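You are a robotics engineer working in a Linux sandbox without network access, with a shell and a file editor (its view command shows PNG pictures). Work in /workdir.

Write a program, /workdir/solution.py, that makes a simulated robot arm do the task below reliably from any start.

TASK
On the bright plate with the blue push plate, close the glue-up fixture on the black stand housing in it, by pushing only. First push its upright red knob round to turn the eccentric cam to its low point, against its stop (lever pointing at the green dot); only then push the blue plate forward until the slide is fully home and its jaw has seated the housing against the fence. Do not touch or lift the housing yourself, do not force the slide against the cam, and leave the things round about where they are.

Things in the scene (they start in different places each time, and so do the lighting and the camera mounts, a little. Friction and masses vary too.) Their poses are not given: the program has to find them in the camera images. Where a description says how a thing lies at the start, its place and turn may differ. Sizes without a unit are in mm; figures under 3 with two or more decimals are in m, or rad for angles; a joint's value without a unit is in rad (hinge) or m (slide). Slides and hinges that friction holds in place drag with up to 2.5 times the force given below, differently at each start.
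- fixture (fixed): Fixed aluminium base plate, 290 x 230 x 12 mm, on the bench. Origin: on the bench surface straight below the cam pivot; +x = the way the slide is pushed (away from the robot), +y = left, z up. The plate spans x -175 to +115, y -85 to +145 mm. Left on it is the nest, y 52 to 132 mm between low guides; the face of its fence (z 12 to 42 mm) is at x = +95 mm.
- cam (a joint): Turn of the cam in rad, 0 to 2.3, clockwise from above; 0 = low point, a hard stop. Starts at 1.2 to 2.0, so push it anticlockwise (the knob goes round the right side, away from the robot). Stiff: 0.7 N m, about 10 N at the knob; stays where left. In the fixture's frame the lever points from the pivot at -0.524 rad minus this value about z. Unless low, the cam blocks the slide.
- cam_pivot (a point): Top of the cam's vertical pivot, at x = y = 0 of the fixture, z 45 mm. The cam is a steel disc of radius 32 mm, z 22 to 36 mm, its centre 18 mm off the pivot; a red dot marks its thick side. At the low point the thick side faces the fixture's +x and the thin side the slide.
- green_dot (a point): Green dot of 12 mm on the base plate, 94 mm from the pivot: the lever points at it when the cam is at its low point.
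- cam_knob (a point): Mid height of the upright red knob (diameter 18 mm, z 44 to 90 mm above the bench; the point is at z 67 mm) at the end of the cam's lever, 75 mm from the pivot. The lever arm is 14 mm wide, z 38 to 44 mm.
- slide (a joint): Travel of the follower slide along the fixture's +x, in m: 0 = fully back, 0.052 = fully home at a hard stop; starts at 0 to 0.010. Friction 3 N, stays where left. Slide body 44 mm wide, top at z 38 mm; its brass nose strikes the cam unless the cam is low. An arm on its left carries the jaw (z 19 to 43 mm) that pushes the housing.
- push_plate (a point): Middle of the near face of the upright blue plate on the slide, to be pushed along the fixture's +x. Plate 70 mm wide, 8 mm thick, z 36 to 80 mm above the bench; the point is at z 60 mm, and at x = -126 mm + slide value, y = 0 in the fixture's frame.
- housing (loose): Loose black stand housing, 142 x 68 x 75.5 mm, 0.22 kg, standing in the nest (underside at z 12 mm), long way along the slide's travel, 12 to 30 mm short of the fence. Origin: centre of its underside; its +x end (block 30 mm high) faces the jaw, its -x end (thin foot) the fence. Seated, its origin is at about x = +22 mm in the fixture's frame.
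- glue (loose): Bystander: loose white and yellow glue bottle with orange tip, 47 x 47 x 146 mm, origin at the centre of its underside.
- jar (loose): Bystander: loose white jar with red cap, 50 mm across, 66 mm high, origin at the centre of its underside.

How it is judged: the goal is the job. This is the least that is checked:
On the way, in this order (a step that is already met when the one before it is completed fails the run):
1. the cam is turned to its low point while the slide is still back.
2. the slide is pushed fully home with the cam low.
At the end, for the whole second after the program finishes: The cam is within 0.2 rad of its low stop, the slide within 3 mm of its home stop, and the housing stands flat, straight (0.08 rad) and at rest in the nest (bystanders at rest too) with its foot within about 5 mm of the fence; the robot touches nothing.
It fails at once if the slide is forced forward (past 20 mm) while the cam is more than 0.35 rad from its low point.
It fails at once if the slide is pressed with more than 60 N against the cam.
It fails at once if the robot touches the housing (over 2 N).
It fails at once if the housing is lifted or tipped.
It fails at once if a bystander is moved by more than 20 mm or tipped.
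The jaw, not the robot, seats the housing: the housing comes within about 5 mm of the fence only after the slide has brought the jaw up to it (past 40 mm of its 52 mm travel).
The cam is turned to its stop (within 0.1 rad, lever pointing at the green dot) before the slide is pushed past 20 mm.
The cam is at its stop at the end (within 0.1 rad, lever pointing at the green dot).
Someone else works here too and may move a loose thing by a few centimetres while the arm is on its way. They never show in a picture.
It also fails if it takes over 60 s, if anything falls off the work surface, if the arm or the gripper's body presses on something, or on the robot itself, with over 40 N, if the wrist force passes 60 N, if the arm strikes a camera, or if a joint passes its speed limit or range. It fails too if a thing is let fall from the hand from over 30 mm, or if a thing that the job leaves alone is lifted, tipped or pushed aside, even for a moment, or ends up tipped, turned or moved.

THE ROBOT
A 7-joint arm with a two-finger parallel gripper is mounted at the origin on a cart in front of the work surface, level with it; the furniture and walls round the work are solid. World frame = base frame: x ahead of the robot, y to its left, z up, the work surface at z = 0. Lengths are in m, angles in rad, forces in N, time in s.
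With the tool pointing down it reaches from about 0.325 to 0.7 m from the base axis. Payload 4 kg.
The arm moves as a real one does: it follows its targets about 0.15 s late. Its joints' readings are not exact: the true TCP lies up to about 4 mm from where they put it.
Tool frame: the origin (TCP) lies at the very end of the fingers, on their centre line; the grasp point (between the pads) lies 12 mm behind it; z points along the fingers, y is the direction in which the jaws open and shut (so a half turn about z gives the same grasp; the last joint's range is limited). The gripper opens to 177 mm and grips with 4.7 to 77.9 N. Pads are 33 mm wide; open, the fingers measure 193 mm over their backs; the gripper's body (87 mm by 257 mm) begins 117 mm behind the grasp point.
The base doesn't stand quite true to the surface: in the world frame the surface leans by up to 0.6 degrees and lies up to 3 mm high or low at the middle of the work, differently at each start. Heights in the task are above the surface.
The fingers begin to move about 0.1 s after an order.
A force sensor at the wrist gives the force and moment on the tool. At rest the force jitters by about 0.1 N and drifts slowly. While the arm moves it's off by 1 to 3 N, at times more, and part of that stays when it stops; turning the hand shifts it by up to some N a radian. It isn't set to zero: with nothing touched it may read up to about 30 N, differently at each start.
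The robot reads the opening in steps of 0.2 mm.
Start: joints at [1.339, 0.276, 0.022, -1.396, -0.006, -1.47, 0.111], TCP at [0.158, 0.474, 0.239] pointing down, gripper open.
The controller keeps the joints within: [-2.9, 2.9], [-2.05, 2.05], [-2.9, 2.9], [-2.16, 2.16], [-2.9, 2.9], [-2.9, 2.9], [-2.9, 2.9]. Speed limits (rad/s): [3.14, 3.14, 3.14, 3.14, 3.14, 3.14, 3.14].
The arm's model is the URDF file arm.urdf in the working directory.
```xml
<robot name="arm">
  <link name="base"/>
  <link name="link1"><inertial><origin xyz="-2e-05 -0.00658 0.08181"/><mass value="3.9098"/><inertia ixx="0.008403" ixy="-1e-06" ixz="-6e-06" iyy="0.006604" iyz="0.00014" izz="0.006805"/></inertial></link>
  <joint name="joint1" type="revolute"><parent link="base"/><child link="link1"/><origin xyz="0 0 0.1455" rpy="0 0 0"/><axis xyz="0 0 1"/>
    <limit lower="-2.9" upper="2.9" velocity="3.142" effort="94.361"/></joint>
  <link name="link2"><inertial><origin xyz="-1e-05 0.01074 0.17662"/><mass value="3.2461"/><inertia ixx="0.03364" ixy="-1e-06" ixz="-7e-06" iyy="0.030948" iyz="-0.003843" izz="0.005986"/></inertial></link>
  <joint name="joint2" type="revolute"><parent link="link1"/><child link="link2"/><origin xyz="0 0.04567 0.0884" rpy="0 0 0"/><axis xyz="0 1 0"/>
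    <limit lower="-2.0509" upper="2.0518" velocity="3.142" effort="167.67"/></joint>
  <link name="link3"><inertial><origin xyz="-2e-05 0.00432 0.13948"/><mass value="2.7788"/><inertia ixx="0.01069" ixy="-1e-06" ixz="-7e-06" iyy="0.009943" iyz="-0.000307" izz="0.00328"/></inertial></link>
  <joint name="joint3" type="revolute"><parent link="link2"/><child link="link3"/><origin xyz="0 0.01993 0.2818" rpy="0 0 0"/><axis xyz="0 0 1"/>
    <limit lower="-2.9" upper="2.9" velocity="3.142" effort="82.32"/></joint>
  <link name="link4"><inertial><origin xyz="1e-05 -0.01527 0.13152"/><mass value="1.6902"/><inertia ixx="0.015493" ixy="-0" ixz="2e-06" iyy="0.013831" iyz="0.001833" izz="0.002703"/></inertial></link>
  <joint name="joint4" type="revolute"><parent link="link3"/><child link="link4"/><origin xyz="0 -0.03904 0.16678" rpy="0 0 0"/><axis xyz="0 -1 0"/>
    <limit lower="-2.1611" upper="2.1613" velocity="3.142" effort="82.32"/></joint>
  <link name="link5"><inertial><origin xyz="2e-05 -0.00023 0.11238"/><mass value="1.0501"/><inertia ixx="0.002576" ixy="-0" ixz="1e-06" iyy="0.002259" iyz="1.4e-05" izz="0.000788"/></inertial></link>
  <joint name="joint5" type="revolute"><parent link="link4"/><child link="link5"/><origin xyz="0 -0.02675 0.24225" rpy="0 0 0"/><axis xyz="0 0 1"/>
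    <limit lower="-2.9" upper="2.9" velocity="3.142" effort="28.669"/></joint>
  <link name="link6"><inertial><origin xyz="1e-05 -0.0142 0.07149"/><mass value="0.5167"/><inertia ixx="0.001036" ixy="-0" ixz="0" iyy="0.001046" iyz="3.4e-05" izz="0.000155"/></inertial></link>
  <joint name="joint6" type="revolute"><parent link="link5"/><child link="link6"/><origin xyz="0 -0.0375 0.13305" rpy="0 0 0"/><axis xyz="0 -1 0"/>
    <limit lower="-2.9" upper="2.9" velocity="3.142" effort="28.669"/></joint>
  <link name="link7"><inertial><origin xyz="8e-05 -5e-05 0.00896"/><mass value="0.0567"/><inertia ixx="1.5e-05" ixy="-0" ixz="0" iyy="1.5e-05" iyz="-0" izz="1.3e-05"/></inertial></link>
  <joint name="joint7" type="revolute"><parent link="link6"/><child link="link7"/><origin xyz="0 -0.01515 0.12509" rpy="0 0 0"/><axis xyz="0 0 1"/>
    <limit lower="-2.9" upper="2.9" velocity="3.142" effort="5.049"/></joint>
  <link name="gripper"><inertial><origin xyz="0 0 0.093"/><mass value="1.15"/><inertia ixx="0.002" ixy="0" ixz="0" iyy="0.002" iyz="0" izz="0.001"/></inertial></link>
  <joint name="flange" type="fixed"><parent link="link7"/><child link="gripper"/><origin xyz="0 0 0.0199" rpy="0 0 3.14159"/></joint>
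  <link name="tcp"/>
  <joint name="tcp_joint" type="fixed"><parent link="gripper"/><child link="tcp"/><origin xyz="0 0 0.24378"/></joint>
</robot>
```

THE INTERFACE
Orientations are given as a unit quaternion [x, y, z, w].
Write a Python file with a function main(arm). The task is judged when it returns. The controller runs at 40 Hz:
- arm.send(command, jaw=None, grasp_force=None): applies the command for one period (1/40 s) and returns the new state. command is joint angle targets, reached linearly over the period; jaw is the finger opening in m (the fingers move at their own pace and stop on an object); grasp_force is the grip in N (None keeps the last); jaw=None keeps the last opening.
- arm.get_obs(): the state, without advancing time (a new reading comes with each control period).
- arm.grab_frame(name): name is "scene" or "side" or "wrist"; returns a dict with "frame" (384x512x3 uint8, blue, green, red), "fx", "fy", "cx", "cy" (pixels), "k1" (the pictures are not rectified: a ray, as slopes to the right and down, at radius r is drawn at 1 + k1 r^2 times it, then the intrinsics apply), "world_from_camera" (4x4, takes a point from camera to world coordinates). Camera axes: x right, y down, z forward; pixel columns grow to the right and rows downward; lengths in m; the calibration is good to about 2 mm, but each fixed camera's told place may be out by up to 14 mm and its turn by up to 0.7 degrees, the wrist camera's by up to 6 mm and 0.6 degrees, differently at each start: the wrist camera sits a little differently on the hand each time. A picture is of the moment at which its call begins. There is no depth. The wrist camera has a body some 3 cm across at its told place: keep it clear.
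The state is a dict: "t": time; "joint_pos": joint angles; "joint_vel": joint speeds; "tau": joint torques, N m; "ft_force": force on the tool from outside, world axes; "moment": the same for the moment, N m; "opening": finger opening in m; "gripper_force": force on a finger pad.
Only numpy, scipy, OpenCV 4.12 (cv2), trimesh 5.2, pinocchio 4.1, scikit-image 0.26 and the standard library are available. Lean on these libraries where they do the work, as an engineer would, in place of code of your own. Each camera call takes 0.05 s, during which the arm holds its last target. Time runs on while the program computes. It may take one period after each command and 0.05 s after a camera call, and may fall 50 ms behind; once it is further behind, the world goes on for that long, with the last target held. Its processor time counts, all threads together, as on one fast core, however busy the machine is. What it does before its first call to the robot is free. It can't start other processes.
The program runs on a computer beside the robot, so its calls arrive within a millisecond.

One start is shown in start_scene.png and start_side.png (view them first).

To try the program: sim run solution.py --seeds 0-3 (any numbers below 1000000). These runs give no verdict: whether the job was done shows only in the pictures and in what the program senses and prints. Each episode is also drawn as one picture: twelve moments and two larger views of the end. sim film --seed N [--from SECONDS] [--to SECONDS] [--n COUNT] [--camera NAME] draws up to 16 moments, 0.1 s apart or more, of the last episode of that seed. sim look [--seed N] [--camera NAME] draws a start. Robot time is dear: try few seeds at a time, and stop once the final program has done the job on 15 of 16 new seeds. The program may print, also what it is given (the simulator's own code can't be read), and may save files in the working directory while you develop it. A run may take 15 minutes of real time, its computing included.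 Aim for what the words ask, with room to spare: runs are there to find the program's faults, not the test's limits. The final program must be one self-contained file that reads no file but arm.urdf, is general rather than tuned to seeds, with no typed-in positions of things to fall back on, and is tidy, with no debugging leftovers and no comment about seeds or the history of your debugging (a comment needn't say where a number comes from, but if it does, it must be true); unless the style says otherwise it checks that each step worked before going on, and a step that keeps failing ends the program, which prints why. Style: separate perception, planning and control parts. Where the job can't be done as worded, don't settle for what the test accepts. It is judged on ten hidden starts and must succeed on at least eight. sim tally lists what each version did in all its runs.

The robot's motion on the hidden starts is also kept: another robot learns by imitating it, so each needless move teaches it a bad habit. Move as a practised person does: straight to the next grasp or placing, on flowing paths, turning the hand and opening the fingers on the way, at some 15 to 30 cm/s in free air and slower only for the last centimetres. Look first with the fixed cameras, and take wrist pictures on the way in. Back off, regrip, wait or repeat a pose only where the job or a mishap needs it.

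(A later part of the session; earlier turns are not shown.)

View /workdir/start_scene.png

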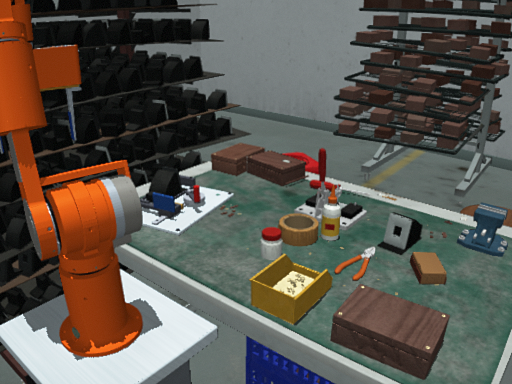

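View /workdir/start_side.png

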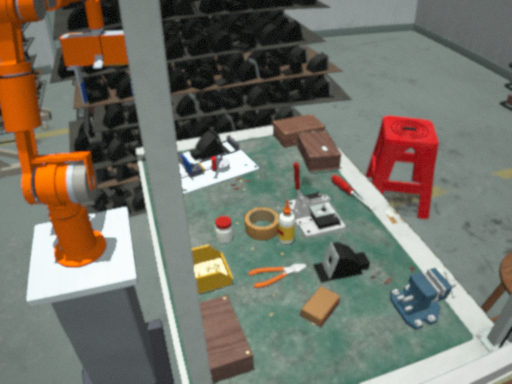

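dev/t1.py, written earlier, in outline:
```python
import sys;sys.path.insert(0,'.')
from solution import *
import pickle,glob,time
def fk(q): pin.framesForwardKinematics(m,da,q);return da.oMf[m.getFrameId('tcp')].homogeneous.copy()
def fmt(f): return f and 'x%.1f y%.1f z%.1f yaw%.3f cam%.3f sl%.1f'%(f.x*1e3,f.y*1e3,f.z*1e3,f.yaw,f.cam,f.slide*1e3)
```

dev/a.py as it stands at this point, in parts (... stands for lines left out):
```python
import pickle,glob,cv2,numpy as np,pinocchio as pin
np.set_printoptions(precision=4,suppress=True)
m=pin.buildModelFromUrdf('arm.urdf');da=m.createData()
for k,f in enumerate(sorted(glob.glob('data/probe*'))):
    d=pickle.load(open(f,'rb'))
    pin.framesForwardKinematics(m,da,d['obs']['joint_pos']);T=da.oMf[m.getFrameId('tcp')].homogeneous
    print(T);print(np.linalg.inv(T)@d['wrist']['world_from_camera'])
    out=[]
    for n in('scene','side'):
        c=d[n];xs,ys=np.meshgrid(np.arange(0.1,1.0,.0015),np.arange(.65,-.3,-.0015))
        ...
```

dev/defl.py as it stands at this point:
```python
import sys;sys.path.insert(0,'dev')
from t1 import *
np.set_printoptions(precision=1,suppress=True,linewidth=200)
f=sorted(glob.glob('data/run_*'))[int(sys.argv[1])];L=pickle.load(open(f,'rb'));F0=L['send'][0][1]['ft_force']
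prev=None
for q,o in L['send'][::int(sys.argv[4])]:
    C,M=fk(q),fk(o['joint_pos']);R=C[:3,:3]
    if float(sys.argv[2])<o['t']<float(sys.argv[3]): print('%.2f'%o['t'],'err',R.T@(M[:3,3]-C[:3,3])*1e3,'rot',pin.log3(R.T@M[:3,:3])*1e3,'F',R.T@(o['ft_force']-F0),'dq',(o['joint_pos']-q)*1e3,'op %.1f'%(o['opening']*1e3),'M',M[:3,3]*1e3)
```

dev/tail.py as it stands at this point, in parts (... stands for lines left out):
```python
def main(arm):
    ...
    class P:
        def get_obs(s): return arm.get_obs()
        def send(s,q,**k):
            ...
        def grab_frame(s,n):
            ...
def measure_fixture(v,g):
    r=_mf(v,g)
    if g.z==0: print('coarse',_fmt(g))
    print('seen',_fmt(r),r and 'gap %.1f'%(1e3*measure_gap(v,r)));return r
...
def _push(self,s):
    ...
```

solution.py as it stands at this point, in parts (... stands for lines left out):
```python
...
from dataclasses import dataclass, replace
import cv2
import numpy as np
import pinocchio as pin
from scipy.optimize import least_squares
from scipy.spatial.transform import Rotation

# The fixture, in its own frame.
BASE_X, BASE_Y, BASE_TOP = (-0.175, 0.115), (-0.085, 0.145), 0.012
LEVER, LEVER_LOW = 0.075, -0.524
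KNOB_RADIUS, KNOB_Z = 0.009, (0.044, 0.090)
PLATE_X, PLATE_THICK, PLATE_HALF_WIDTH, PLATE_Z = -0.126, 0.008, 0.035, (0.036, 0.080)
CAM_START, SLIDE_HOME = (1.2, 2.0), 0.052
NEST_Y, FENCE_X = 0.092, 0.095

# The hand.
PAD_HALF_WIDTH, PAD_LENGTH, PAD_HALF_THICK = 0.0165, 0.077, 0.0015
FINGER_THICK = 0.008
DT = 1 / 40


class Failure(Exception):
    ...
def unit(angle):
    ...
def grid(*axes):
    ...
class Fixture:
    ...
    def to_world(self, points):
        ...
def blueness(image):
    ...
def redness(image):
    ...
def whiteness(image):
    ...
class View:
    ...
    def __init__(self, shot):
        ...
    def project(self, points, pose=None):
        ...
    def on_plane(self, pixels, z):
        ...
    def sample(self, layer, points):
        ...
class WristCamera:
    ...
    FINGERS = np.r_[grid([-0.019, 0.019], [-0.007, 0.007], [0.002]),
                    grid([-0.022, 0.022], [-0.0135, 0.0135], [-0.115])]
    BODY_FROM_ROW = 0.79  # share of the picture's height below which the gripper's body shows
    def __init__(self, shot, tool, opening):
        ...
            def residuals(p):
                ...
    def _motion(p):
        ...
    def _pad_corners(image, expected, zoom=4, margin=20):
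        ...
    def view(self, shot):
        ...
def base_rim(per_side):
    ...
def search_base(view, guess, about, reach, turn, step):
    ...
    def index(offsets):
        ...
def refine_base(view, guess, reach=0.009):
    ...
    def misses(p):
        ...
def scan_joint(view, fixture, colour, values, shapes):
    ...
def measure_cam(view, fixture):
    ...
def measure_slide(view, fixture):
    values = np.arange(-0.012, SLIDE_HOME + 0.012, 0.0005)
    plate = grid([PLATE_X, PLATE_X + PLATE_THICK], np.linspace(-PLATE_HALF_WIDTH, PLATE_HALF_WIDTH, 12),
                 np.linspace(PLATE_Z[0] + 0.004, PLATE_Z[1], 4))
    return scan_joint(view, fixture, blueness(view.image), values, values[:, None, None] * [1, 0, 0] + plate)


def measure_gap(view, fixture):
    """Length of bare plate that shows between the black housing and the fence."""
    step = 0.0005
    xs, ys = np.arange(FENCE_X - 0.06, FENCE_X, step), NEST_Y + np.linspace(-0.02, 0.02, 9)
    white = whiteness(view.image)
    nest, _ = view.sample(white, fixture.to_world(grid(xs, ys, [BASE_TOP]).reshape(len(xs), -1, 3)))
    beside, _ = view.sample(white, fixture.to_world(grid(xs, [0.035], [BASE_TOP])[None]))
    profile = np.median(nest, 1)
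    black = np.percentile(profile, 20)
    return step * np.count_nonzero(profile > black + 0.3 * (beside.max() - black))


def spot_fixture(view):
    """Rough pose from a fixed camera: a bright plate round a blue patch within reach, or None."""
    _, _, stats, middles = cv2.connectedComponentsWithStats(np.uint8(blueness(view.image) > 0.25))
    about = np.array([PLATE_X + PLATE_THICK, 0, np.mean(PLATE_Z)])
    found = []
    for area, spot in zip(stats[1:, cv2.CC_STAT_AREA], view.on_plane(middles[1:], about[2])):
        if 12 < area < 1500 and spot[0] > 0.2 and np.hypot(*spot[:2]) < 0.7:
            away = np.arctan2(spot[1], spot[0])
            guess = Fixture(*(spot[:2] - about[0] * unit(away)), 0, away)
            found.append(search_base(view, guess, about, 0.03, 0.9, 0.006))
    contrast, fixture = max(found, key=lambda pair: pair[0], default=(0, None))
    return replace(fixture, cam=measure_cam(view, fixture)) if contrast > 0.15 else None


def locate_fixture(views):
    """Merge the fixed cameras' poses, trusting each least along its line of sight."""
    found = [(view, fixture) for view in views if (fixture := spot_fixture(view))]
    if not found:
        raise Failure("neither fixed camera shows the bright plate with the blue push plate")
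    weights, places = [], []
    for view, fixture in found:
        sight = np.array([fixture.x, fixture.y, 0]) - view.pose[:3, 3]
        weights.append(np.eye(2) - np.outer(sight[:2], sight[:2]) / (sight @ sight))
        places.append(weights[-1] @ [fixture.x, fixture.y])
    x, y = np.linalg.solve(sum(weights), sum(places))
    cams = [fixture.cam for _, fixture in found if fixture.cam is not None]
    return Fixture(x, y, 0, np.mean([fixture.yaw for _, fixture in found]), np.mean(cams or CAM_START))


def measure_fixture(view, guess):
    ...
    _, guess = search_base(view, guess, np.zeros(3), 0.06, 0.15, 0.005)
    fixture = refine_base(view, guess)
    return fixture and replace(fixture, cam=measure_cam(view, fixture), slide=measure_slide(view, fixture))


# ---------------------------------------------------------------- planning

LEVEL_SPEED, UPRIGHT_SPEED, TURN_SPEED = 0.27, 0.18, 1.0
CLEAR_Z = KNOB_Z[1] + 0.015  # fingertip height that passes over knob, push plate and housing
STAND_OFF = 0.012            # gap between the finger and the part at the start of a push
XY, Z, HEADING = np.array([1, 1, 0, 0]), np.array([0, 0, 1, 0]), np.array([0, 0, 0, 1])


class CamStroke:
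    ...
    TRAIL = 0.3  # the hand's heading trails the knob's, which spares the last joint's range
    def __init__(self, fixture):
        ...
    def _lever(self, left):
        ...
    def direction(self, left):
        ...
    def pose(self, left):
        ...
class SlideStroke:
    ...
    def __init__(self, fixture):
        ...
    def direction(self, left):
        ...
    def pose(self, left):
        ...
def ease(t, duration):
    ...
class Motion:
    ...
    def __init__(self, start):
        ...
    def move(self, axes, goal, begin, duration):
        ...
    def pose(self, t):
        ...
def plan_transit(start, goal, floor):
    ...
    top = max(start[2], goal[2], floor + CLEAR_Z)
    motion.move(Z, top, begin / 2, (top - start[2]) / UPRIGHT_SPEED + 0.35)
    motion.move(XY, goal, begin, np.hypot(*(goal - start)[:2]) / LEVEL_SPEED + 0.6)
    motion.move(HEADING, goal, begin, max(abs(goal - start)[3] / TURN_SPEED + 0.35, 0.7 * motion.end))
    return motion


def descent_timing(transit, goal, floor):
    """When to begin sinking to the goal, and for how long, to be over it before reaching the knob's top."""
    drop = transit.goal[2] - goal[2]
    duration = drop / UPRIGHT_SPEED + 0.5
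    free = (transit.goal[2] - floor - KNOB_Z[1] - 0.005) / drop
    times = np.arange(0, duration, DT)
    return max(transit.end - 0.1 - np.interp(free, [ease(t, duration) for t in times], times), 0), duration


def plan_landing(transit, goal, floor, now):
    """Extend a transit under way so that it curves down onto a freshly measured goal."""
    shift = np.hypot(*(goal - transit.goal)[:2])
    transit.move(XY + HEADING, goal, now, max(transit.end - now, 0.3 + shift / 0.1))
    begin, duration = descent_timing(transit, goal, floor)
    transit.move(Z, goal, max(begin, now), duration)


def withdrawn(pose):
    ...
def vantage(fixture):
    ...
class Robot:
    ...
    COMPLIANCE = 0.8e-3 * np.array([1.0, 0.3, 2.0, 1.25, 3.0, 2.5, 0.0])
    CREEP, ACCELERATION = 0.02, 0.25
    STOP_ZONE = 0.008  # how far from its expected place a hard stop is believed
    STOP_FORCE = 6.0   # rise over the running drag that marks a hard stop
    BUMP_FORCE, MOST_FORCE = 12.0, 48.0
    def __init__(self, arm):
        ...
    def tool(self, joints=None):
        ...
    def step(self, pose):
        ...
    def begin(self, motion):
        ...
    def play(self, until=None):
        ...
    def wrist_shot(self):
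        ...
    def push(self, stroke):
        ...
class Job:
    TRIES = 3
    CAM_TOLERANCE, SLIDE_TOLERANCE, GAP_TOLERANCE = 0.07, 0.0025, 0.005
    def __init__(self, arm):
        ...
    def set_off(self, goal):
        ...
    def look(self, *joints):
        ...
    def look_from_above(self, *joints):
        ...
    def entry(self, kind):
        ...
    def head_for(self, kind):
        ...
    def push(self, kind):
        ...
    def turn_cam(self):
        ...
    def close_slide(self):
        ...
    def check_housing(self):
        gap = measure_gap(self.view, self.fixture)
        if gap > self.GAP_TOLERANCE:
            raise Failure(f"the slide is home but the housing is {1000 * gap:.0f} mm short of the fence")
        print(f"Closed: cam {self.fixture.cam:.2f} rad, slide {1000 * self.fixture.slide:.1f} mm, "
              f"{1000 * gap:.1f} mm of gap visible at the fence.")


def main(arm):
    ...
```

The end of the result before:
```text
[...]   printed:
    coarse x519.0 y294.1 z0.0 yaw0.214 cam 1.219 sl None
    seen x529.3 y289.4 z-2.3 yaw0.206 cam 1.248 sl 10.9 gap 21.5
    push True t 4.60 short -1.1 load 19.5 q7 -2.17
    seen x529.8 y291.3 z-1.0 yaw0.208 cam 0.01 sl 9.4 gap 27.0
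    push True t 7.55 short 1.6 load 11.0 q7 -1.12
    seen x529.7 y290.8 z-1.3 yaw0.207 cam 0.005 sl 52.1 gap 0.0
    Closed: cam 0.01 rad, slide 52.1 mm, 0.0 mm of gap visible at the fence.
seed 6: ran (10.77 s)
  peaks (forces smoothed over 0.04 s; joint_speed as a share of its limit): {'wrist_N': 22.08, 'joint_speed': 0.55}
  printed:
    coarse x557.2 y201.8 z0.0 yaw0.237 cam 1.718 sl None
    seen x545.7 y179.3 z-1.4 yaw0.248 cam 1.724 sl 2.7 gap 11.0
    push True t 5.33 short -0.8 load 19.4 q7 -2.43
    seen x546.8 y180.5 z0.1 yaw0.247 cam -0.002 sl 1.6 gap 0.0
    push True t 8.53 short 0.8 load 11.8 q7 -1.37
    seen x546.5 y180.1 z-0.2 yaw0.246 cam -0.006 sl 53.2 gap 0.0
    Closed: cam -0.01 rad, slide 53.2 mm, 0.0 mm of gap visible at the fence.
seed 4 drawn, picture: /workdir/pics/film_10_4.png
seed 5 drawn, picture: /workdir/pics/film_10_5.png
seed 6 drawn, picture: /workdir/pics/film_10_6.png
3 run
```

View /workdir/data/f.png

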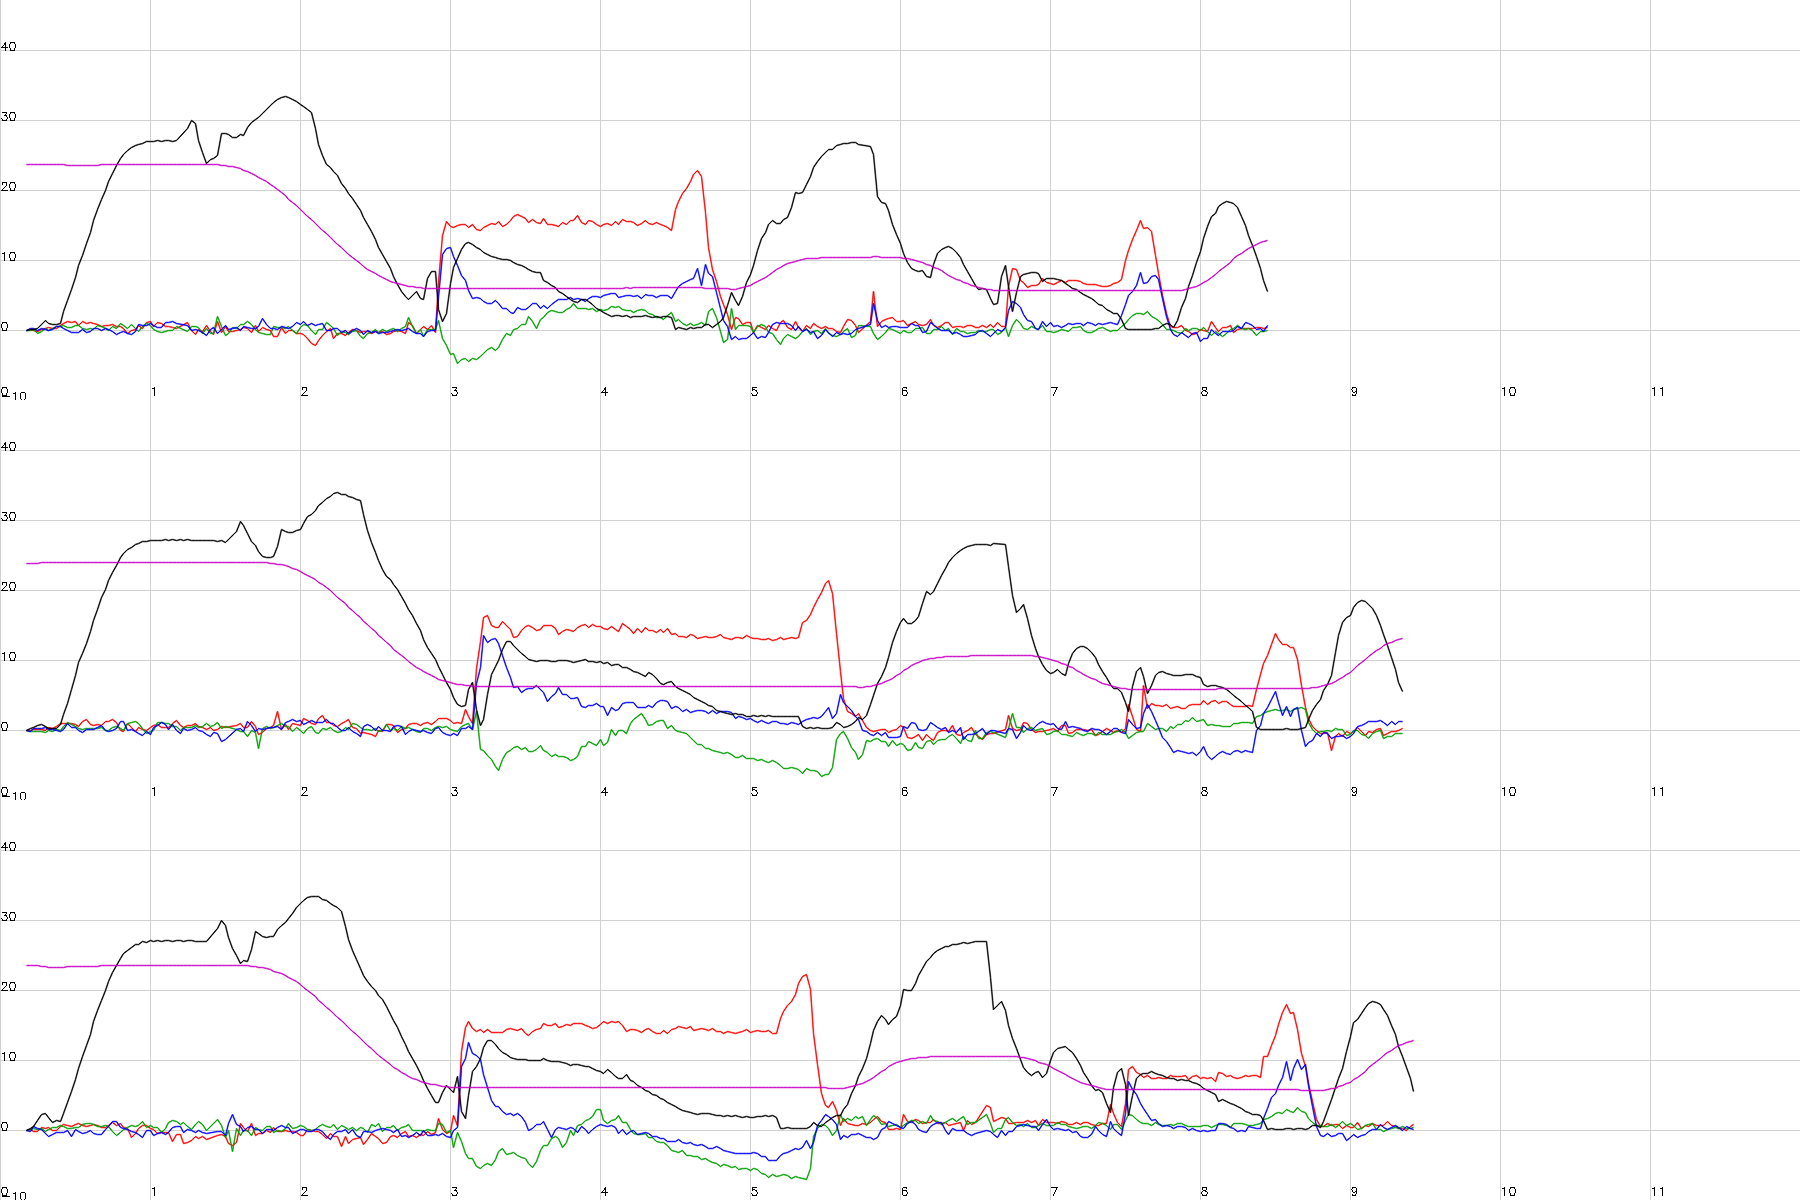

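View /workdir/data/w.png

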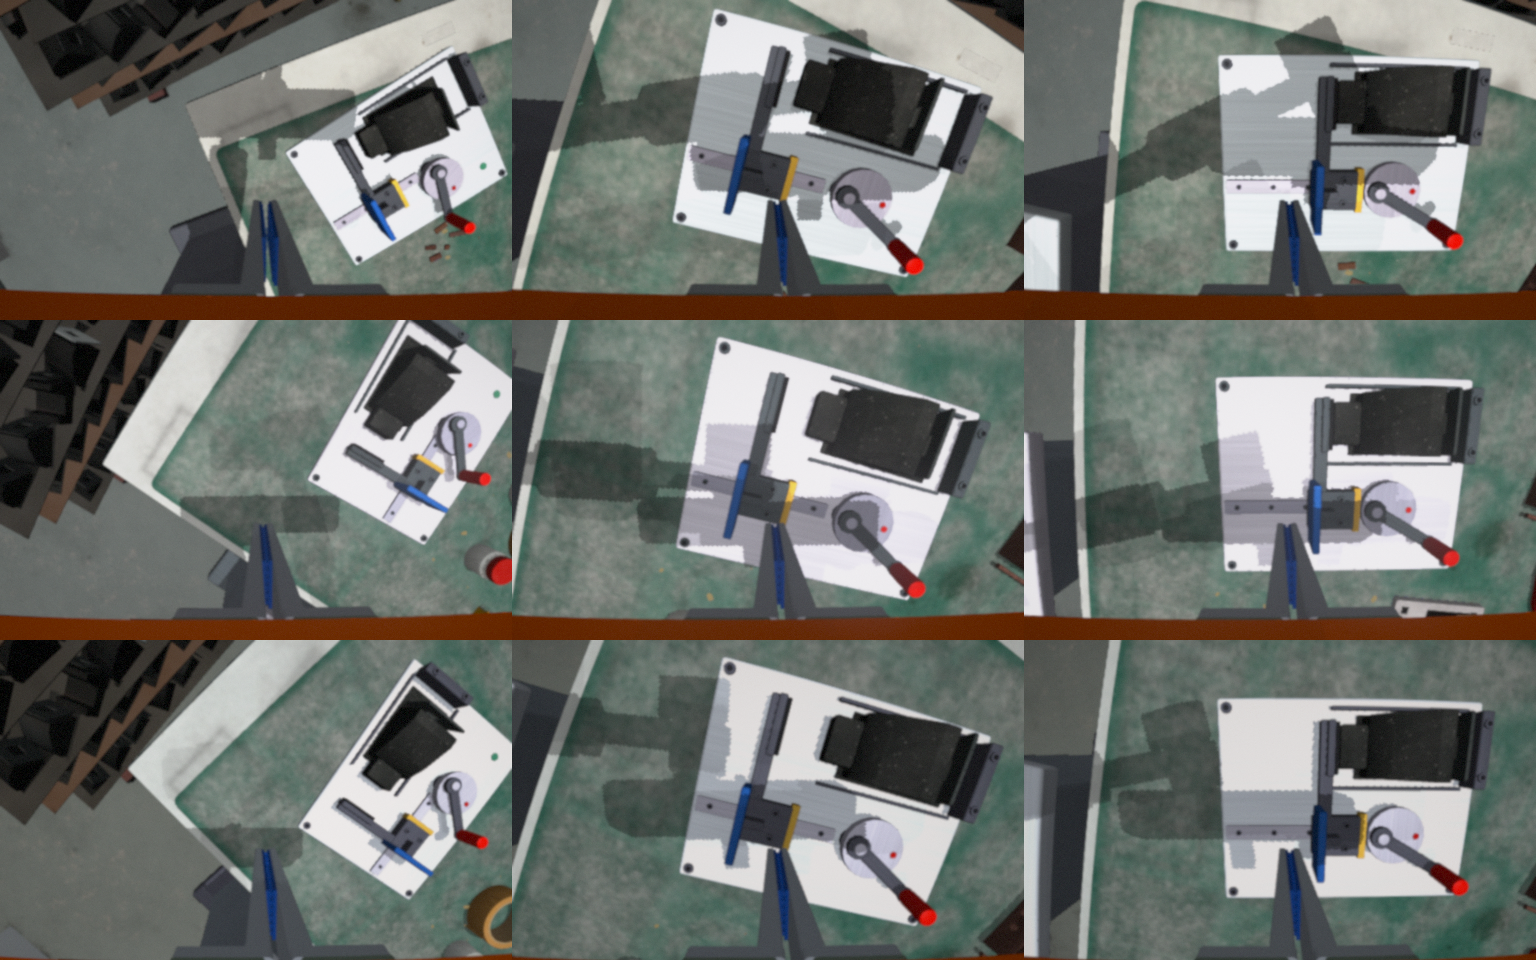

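```bash
cd /workdir; python - <<'E'
s=open('solution.py').read()
old=s[s.index("def descent_timing"):s.index("def plan_landing")]
new='''def descent_timing(transit, goal, floor):
    """When to begin sinking to the goal, and for how long. The hand stays high until the fixture
    is well in view, and is over the goal before it is as low as the knob's top."""
    drop = transit.goal[2] - goal[2]
    duration = drop / UPRIGHT_SPEED + 0.5
    free_share = (transit.goal[2] - floor - KNOB_Z[1] - 0.005) / drop
    times = np.arange(0, duration, DT)
    free_time = np.interp(free_share, [ease(t, duration) for t in times], times)
    return max(transit.end - min(free_time + 0.1, 0.85), 0), duration


'''
s=s.replace(old,new).replace("0.27, 0.18, 1.0","0.26, 0.20, 1.0")
open('solution.py','w').write(s)
E
cat > dev/t2.py <<'E'
import sys;sys.path.insert(0,'dev')
from t1 import *
import solution
d=pickle.load(open(sorted(glob.glob('data/probe*'))[0],'rb'));T=[]
sb=solution.search_base
def spy(*a): r=sb(*a);sc.append(round(float(r[0]),2));return r
solution.search_base=spy
for s in range(20,60):
    out=[]
    for n,(x,y) in(('scene',(100,130)),('side',(130,100))):
        sc=[];v=View({**d[n],'frame':cv2.imread(f'data/look/{n}_{s}.png')});f=spot_fixture(v)
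        out.append((n,sc,f and np.round([f.x,f.y,f.yaw,f.cam or np.nan],2).tolist()))
        T.append(draw(v,f and replace(f,cam=f.cam or 0,slide=0))[2*y:2*y+220,2*x:2*x+300:])
    print(s,out)
cv2.imwrite('data/c.png',np.vstack([np.hstack(T[i:i+8]) for i in range(0,80,8)]))
# rectified nest before / after
R=[]
for f in sorted(glob.glob('data/run_*'))[-3:]:
    L=pickle.load(open(f,'rb'));G=L['grab'];W=WristCamera(G[2][2],fk(G[2][1]['joint_pos']),G[2][1]['opening']);g=locate_fixture([View(G[0][2]),View(G[1][2])]);row=[]
    for n,o,sh in G[3:]:
        v=W.view(sh);g=measure_fixture(v,g);P=grid(np.arange(-.13,.125,.0004),np.arange(.15,.03,-.0004),[.012]).reshape(-1,300,3).transpose(1,0,2).copy()
        im=v.sample(v.image,g.to_world(P))[0];im=(255*(im/255)**.5).astype('u1');cv2.line(im,(562,0),(562,300),(0,255,255));row.append(im)
    R.append(np.hstack(row))
cv2.imwrite('data/n.png',np.vstack(R))
E
python dev/t2.py
```

View /workdir/data/c.png

View /workdir/data/n.png

View /workdir/pics/film_10_4.png

```text
20 [('scene', [0.25], [0.59, 0.25, 0.36, 1.75]), ('side', [0.24], [0.56, 0.15, 0.33, 1.81])]
21 [('scene', [0.26], [0.61, 0.17, 0.09, 1.94]), ('side', [0.2], [0.58, 0.07, 0.07, 1.99])]
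22 [('scene', [0.25], [0.59, 0.05, 0.33, 1.13]), ('side', [0.17], [0.59, -0.02, 0.36, 1.34])]
23 [('scene', [0.25], [0.6, 0.14, 0.11, 1.84]), ('side', [0.25], [0.57, 0.08, 0.09, 1.74])]
24 [('scene', [0.23], [0.57, 0.1, 0.28, 1.75]), ('side', [0.18], [0.58, 0.02, 0.28, 1.85])]
25 [('scene', [0.19], [0.52, 0.0, 0.21, 1.34]), ('side', [0.23], [0.56, 0.01, 0.2, 1.35])]
26 [('scene', [0.19], [0.5, 0.28, 0.38, 1.69]), ('side', [0.17], [0.51, 0.17, 0.26, 1.78])]
27 [('scene', [0.22], [0.58, 0.14, 0.19, 1.47]), ('side', [0.22], [0.54, 0.07, 0.14, 1.4])]
28 [('scene', [0.18], [0.5, 0.27, 0.32, 1.36]), ('side', [0.16], [0.52, 0.19, 0.18, 1.41])]
29 [('scene', [0.27], [0.54, 0.11, 0.22, 1.2]), ('side', [0.28], [0.55, 0.08, 0.12, 1.18])]
30 [('scene', [0.17], [0.51, 0.35, 0.39, 1.77]), ('side', [0.15], [0.43, 0.23, 0.41, 1.47])]
31 [('scene', [0.25], [0.6, 0.19, 0.27, 2.03]), ('side', [0.18], [0.57, 0.1, 0.27, 2.13])]
32 [('scene', [0.26], [0.56, 0.21, 0.26, 1.82]), ('side', [0.26], [0.56, 0.16, 0.17, 1.85])]
33 [('scene', [0.26], [0.62, 0.1, 0.49, 0.92]), ('side', [0.22], [0.61, 0.07, 0.4, 0.56])]
34 [('scene', [0.23], [0.54, 0.16, 0.3, 1.52]), ('side', [0.26], [0.53, 0.14, 0.32, 1.6])]
35 [('scene', [0.23], [0.6, 0.15, 0.34, 1.44]), ('side', [0.22], [0.54, 0.07, 0.34, 1.39])]
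36 [('scene', [0.25], [0.57, 0.29, 0.26, 1.44]), ('side', [0.17], [0.54, 0.2, 0.18, 1.43])]
37 [('scene', [0.17], [0.5, 0.21, 0.36, 1.33]), ('side', [0.18], [0.47, 0.16, 0.32, 1.41])]
38 [('scene', [0.26], [0.57, 0.11, 0.35, 1.65]), ('side', [0.22], [0.57, 0.11, 0.36, 1.52])]
39 [('scene', [0.23], [0.58, 0.25, 0.24, 2.03]), ('side', [0.25], [0.54, 0.22, 0.18, 1.98])]
40 [('scene', [0.24], [0.62, 0.07, 0.27, 1.74]), ('side', [0.17], [0.58, 0.02, 0.18, 1.52])]
41 [('scene', [0.28], [0.56, 0.18, 0.39, 1.52]), ('side', [0.24], [0.54, 0.11, 0.36, 1.41])]
42 [('scene', [0.22], [0.54, 0.25, 0.14, 1.51]), ('side', [0.19], [0.51, 0.14, -0.0, 1.7])]
43 [('scene', [0.25], [0.55, 0.19, 0.35, 1.44]), ('side', [0.22], [0.53, 0.15, 0.37, 1.53])]
44 [('scene', [0.19], [0.45, 0.25, 0.5, 1.74]), ('side', [0.15], None)]
45 [('scene', [0.16], [0.52, 0.33, 0.39, 1.51]), ('side', [0.18], [0.47, 0.23, 0.4, 1.57])]
46 [('scene', [0.27], [0.58, 0.24, 0.28, 1.58]), ('side', [0.24], [0.54, 0.2, 0.25, 1.54])]
47 [('scene', [0.21], [0.53, 0.2, 0.2, 1.73]), ('side', [0.24], [0.53, 0.19, 0.05, 1.49])]
48 [('scene', [0.15, 0.24], [0.6, 0.2, 0.44, 1.67]), ('side', [0.22], [0.59, 0.14, 0.39, 1.65])]
49 [('scene', [0.26], [0.56, 0.2, 0.36, 1.53]), ('side', [0.24], [0.56, 0.17, 0.34, nan])]
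50 [('scene', [0.23], [0.63, 0.14, 0.54, 1.47]), ('side', [0.21], [0.58, 0.05, 0.47, 1.52])]
51 [('scene', [0.22], [0.53, 0.09, 0.14, 1.55]), ('side', [0.18], [0.53, 0.03, 0.21, 1.73])]
52 [('scene', [0.23], [0.51, 0.18, 0.08, 1.47]), ('side', [0.26], [0.52, 0.17, 0.02, 1.33])]
53 [('scene', [0.28], [0.57, 0.09, 0.46, 1.96]), ('side', [0.25], [0.57, 0.07, 0.54, 2.01])]
54 [('scene', [0.18], [0.52, 0.29, 0.34, 1.94]), ('side', [0.14], None)]
55 [('scene', [0.22], [0.54, 0.22, 0.37, 1.72]), ('side', [0.24], [0.5, 0.13, 0.25, 1.72])]
56 [('scene', [0.25], [0.59, 0.19, 0.4, 1.67]), ('side', [0.23], [0.55, 0.12, 0.38, 1.75])]
57 [('scene', [0.26], [0.64, 0.22, 0.22, 1.38]), ('side', [0.2], [0.56, 0.14, 0.2, 1.43])]
58 [('scene', [0.19], [0.54, 0.26, 0.17, 1.79]), ('side', [0.24], [0.47, 0.2, 0.13, 1.61])]
59 [('scene', [0.23], [0.58, 0.23, 0.17, 1.3]), ('side', [0.19], [0.58, 0.16, 0.05, 1.31])]
```

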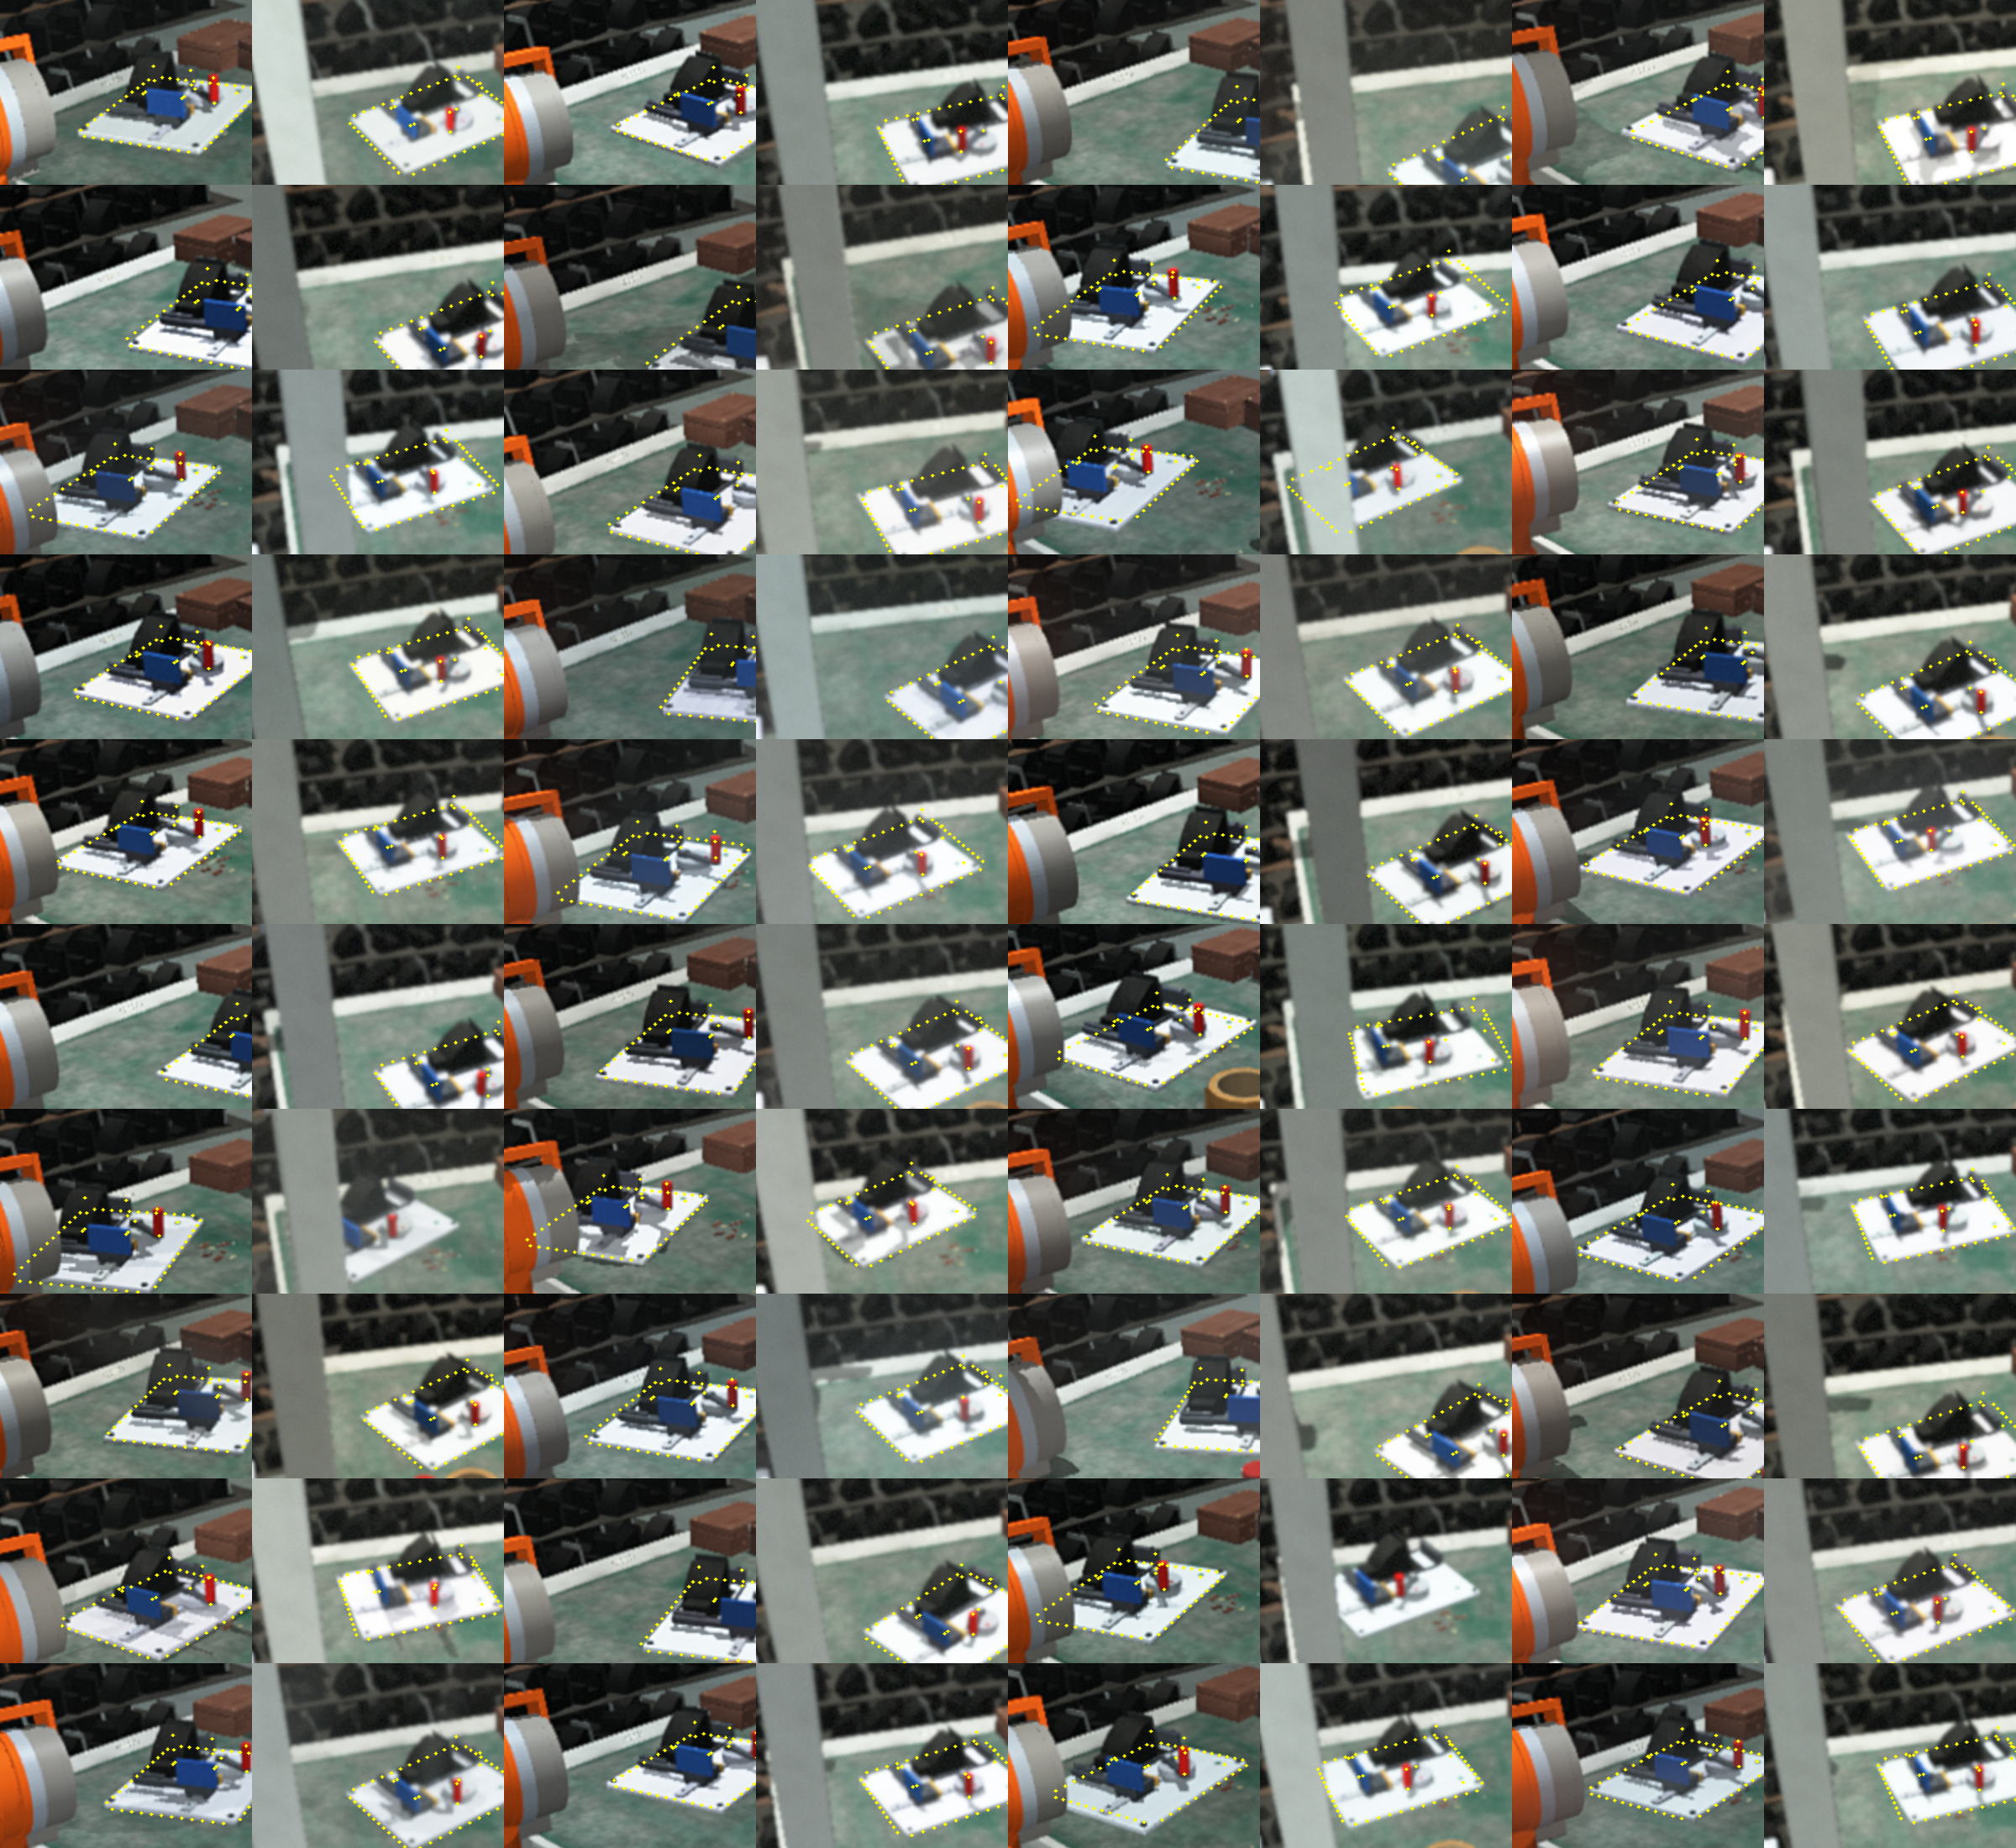

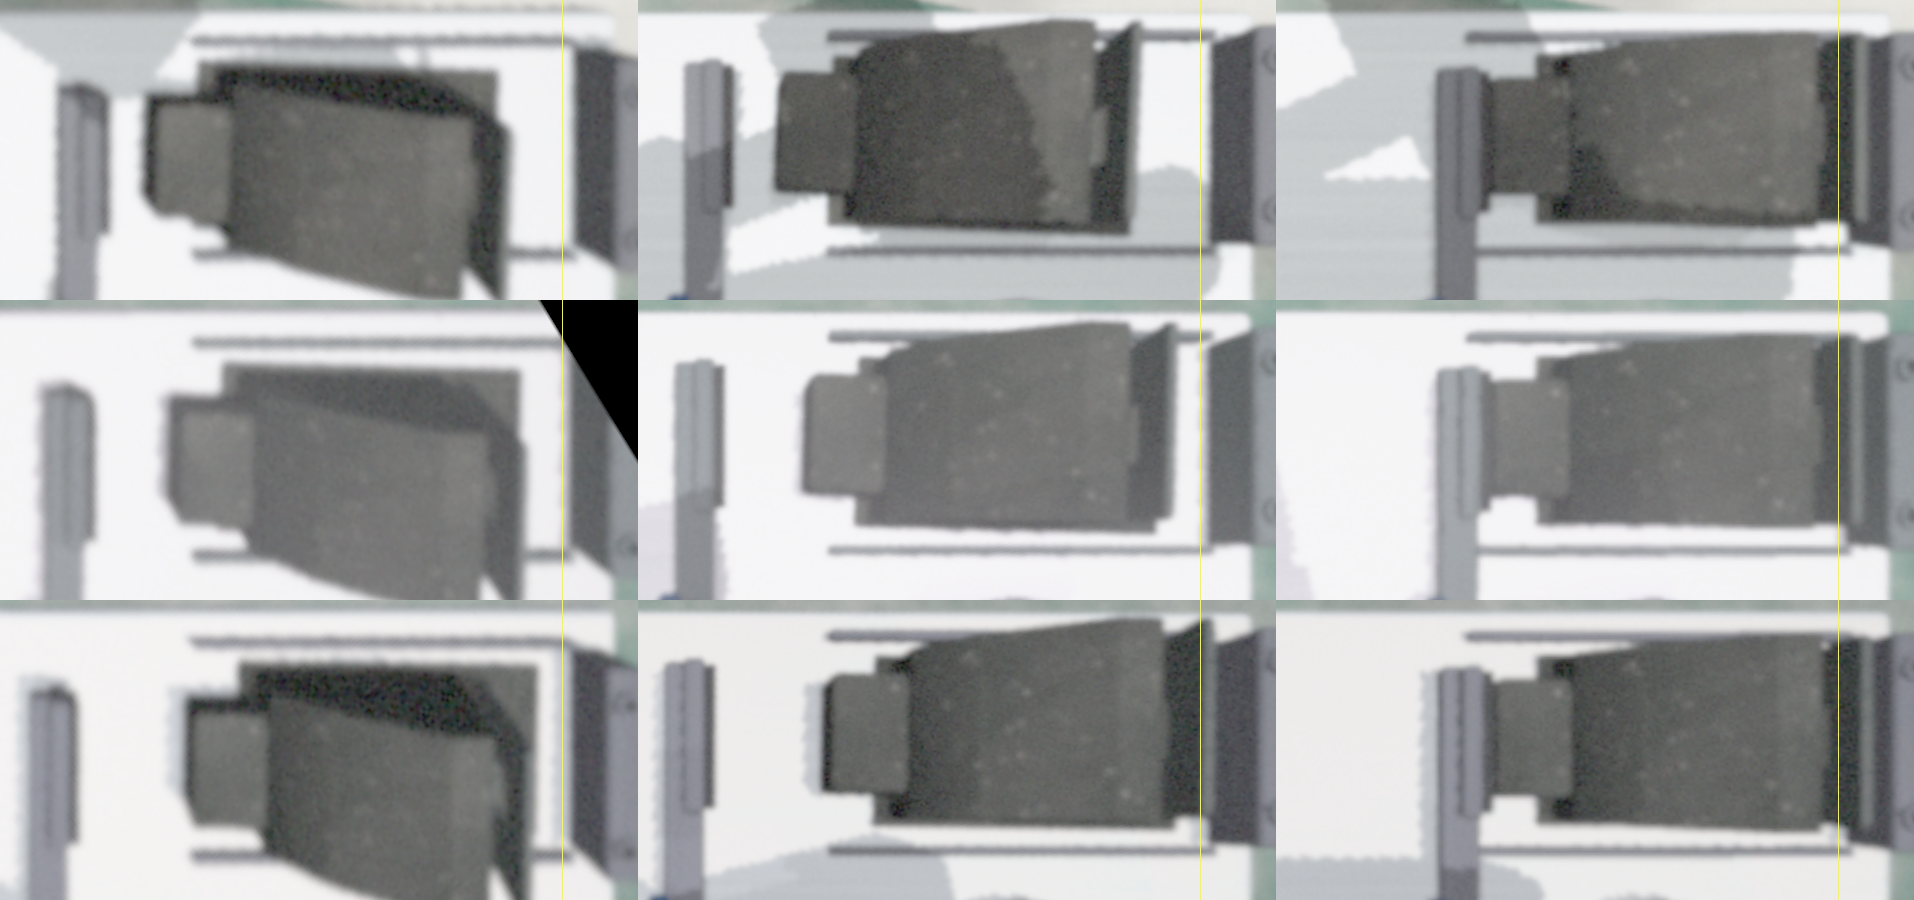

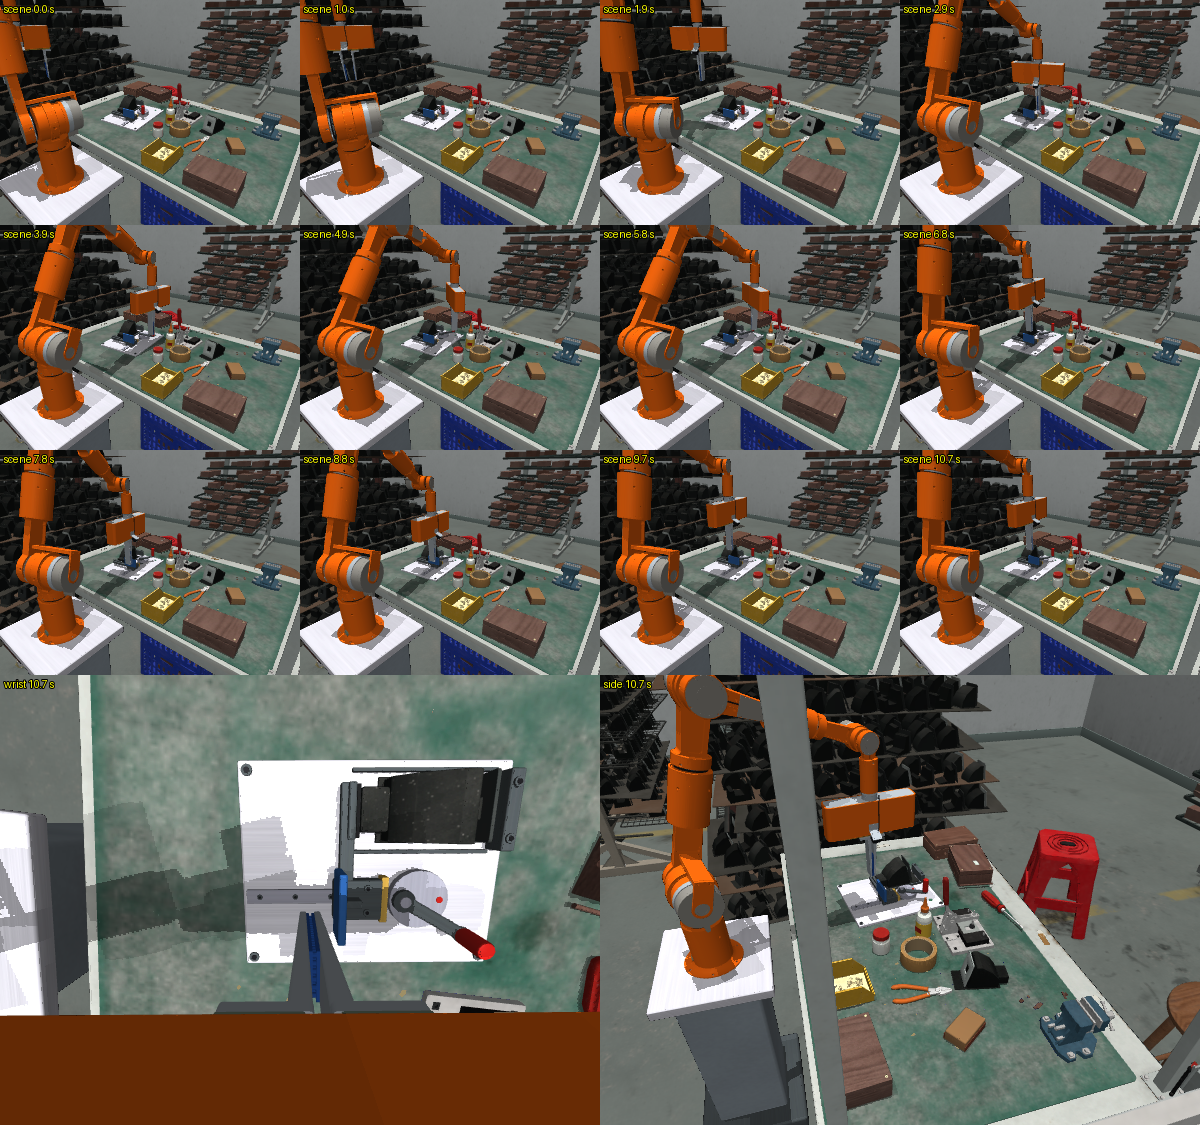

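```bash
cd /workdir; python - <<'E'
s=open('solution.py').read()
old=s[s.index("def measure_gap"):s.index("def spot_fixture")]
new='''def measure_gap(view, fixture):
    """The gap between the housing's foot and the fence with the slide home, or None. The housing
    hides its own foot, so the gap follows from the bare plate between the jaw and its shoulder."""
    step = 0.0005
    xs, ys = np.arange(-0.04, 0.03, step), np.arange(NEST_Y[0] + 0.004, np.mean(NEST_Y) - 0.01, 0.001)
    strip = grid(xs, ys, [BASE_TOP]).reshape(len(xs), -1, 3)
    white, _ = view.sample(whiteness(view.image), fixture.to_world(strip))
    black, bright = np.percentile(white, [20, 98])
    bare = (white > black + 0.35 * (bright - black)).mean(0)
    bare = bare[(bare > 0.1) & (bare < 0.9)]
    if len(bare) < 5:
        return None
    return FENCE_X - SHOULDER_TO_FOOT - (xs[0] + np.median(bare) * len(xs) * step)


'''
s=s.replace(old,new).replace("NEST_Y, FENCE_X = 0.092, 0.095\n","NEST_Y, FENCE_X = (0.052, 0.132), 0.095\nSHOULDER_TO_FOOT = 0.119  # length of the housing's wide part, measured in wrist pictures\n")
s=s.replace("contrast > 0.15","contrast > 0.1")
s=s.replace("    return Fixture(x, y, 0, np.mean([fixture.yaw for _, fixture in found]), np.mean(cams or CAM_START))","    yaw = np.mean([fixture.yaw for _, fixture in found])\n    return Fixture(x, y, 0, yaw, np.clip(np.mean(cams or CAM_START), *CAM_START))")
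s=s.replace('''        if gap > self.GAP''','''        if gap is None:
            raise Failure("the slide is home but the housing cannot be made out in the nest")
        if gap > self.GAP''').replace('''{1000 * gap:.1f} mm of gap visible at the fence.''','''housing {1000 * gap:.1f} mm from the fence.''')
open('solution.py','w').write(s)
t=open('dev/tail.py').read().replace(",r and 'gap %.1f'%(1e3*measure_gap(v,r))","");open('dev/tail.py','w').write(t)
E
cat > dev/t3.py <<'E'
import sys;sys.path.insert(0,'dev')
from t1 import *
for f in sorted(glob.glob('data/run_*')):
    L=pickle.load(open(f,'rb'));G=L['grab'];W=WristCamera(G[2][2],fk(G[2][1]['joint_pos']),G[2][1]['opening']);V=[View(G[0][2]),View(G[1][2])];g=locate_fixture(V);o=[]
    for n,_,sh in G[3:]:
        if n=='wrist': v=W.view(sh);g=measure_fixture(v,g);o.append(measure_gap(v,g))
    top=[]
    for v in V:
        n,lab,st,_=cv2.connectedComponentsWithStats(np.uint8(redness(v.image)>.3));e=v.project(np.array([.68,-.04,.14]))
        k=min((k for k in range(1,n) if st[k,3]>15 and st[k,2]<16),key=lambda k:np.hypot(*(st[k,:2]-e)));top.append(np.array([[st[k,0]+st[k,2]/2,st[k,1]]]))
    zs=np.arange(.05,.3,.002);z=min(zs,key=lambda z:np.linalg.norm(V[0].on_plane(top[0],z)-V[1].on_plane(top[1],z)))
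    print([x and round(x*1e3,1) for x in o],'handle top',V[1].on_plane(top[1],z).round(3))
E
python dev/t3.py
```

```text
[np.float64(-25.5), None, None, np.float64(2.0)] handle top [[0.698 0.052 0.106]]
[np.float64(-26.5), np.float64(-3.0), None, np.float64(3.0)] handle top [[0.741 0.165 0.05 ]]
[np.float64(-25.5), None, np.float64(1.5)] handle top [[0.703 0.113 0.088]]
Traceback (most recent call last):
  File "/workdir/dev/t3.py", line 10, in <module>
    k=min((k for k in range(1,n) if st[k,3]>15 and st[k,2]<16),key=lambda k:np.hypot(*(st[k,:2]-e)));top.append(np.array([[st[k,0]+st[k,2]/2,st[k,1]]]))
ValueError: min() iterable argument is empty
```

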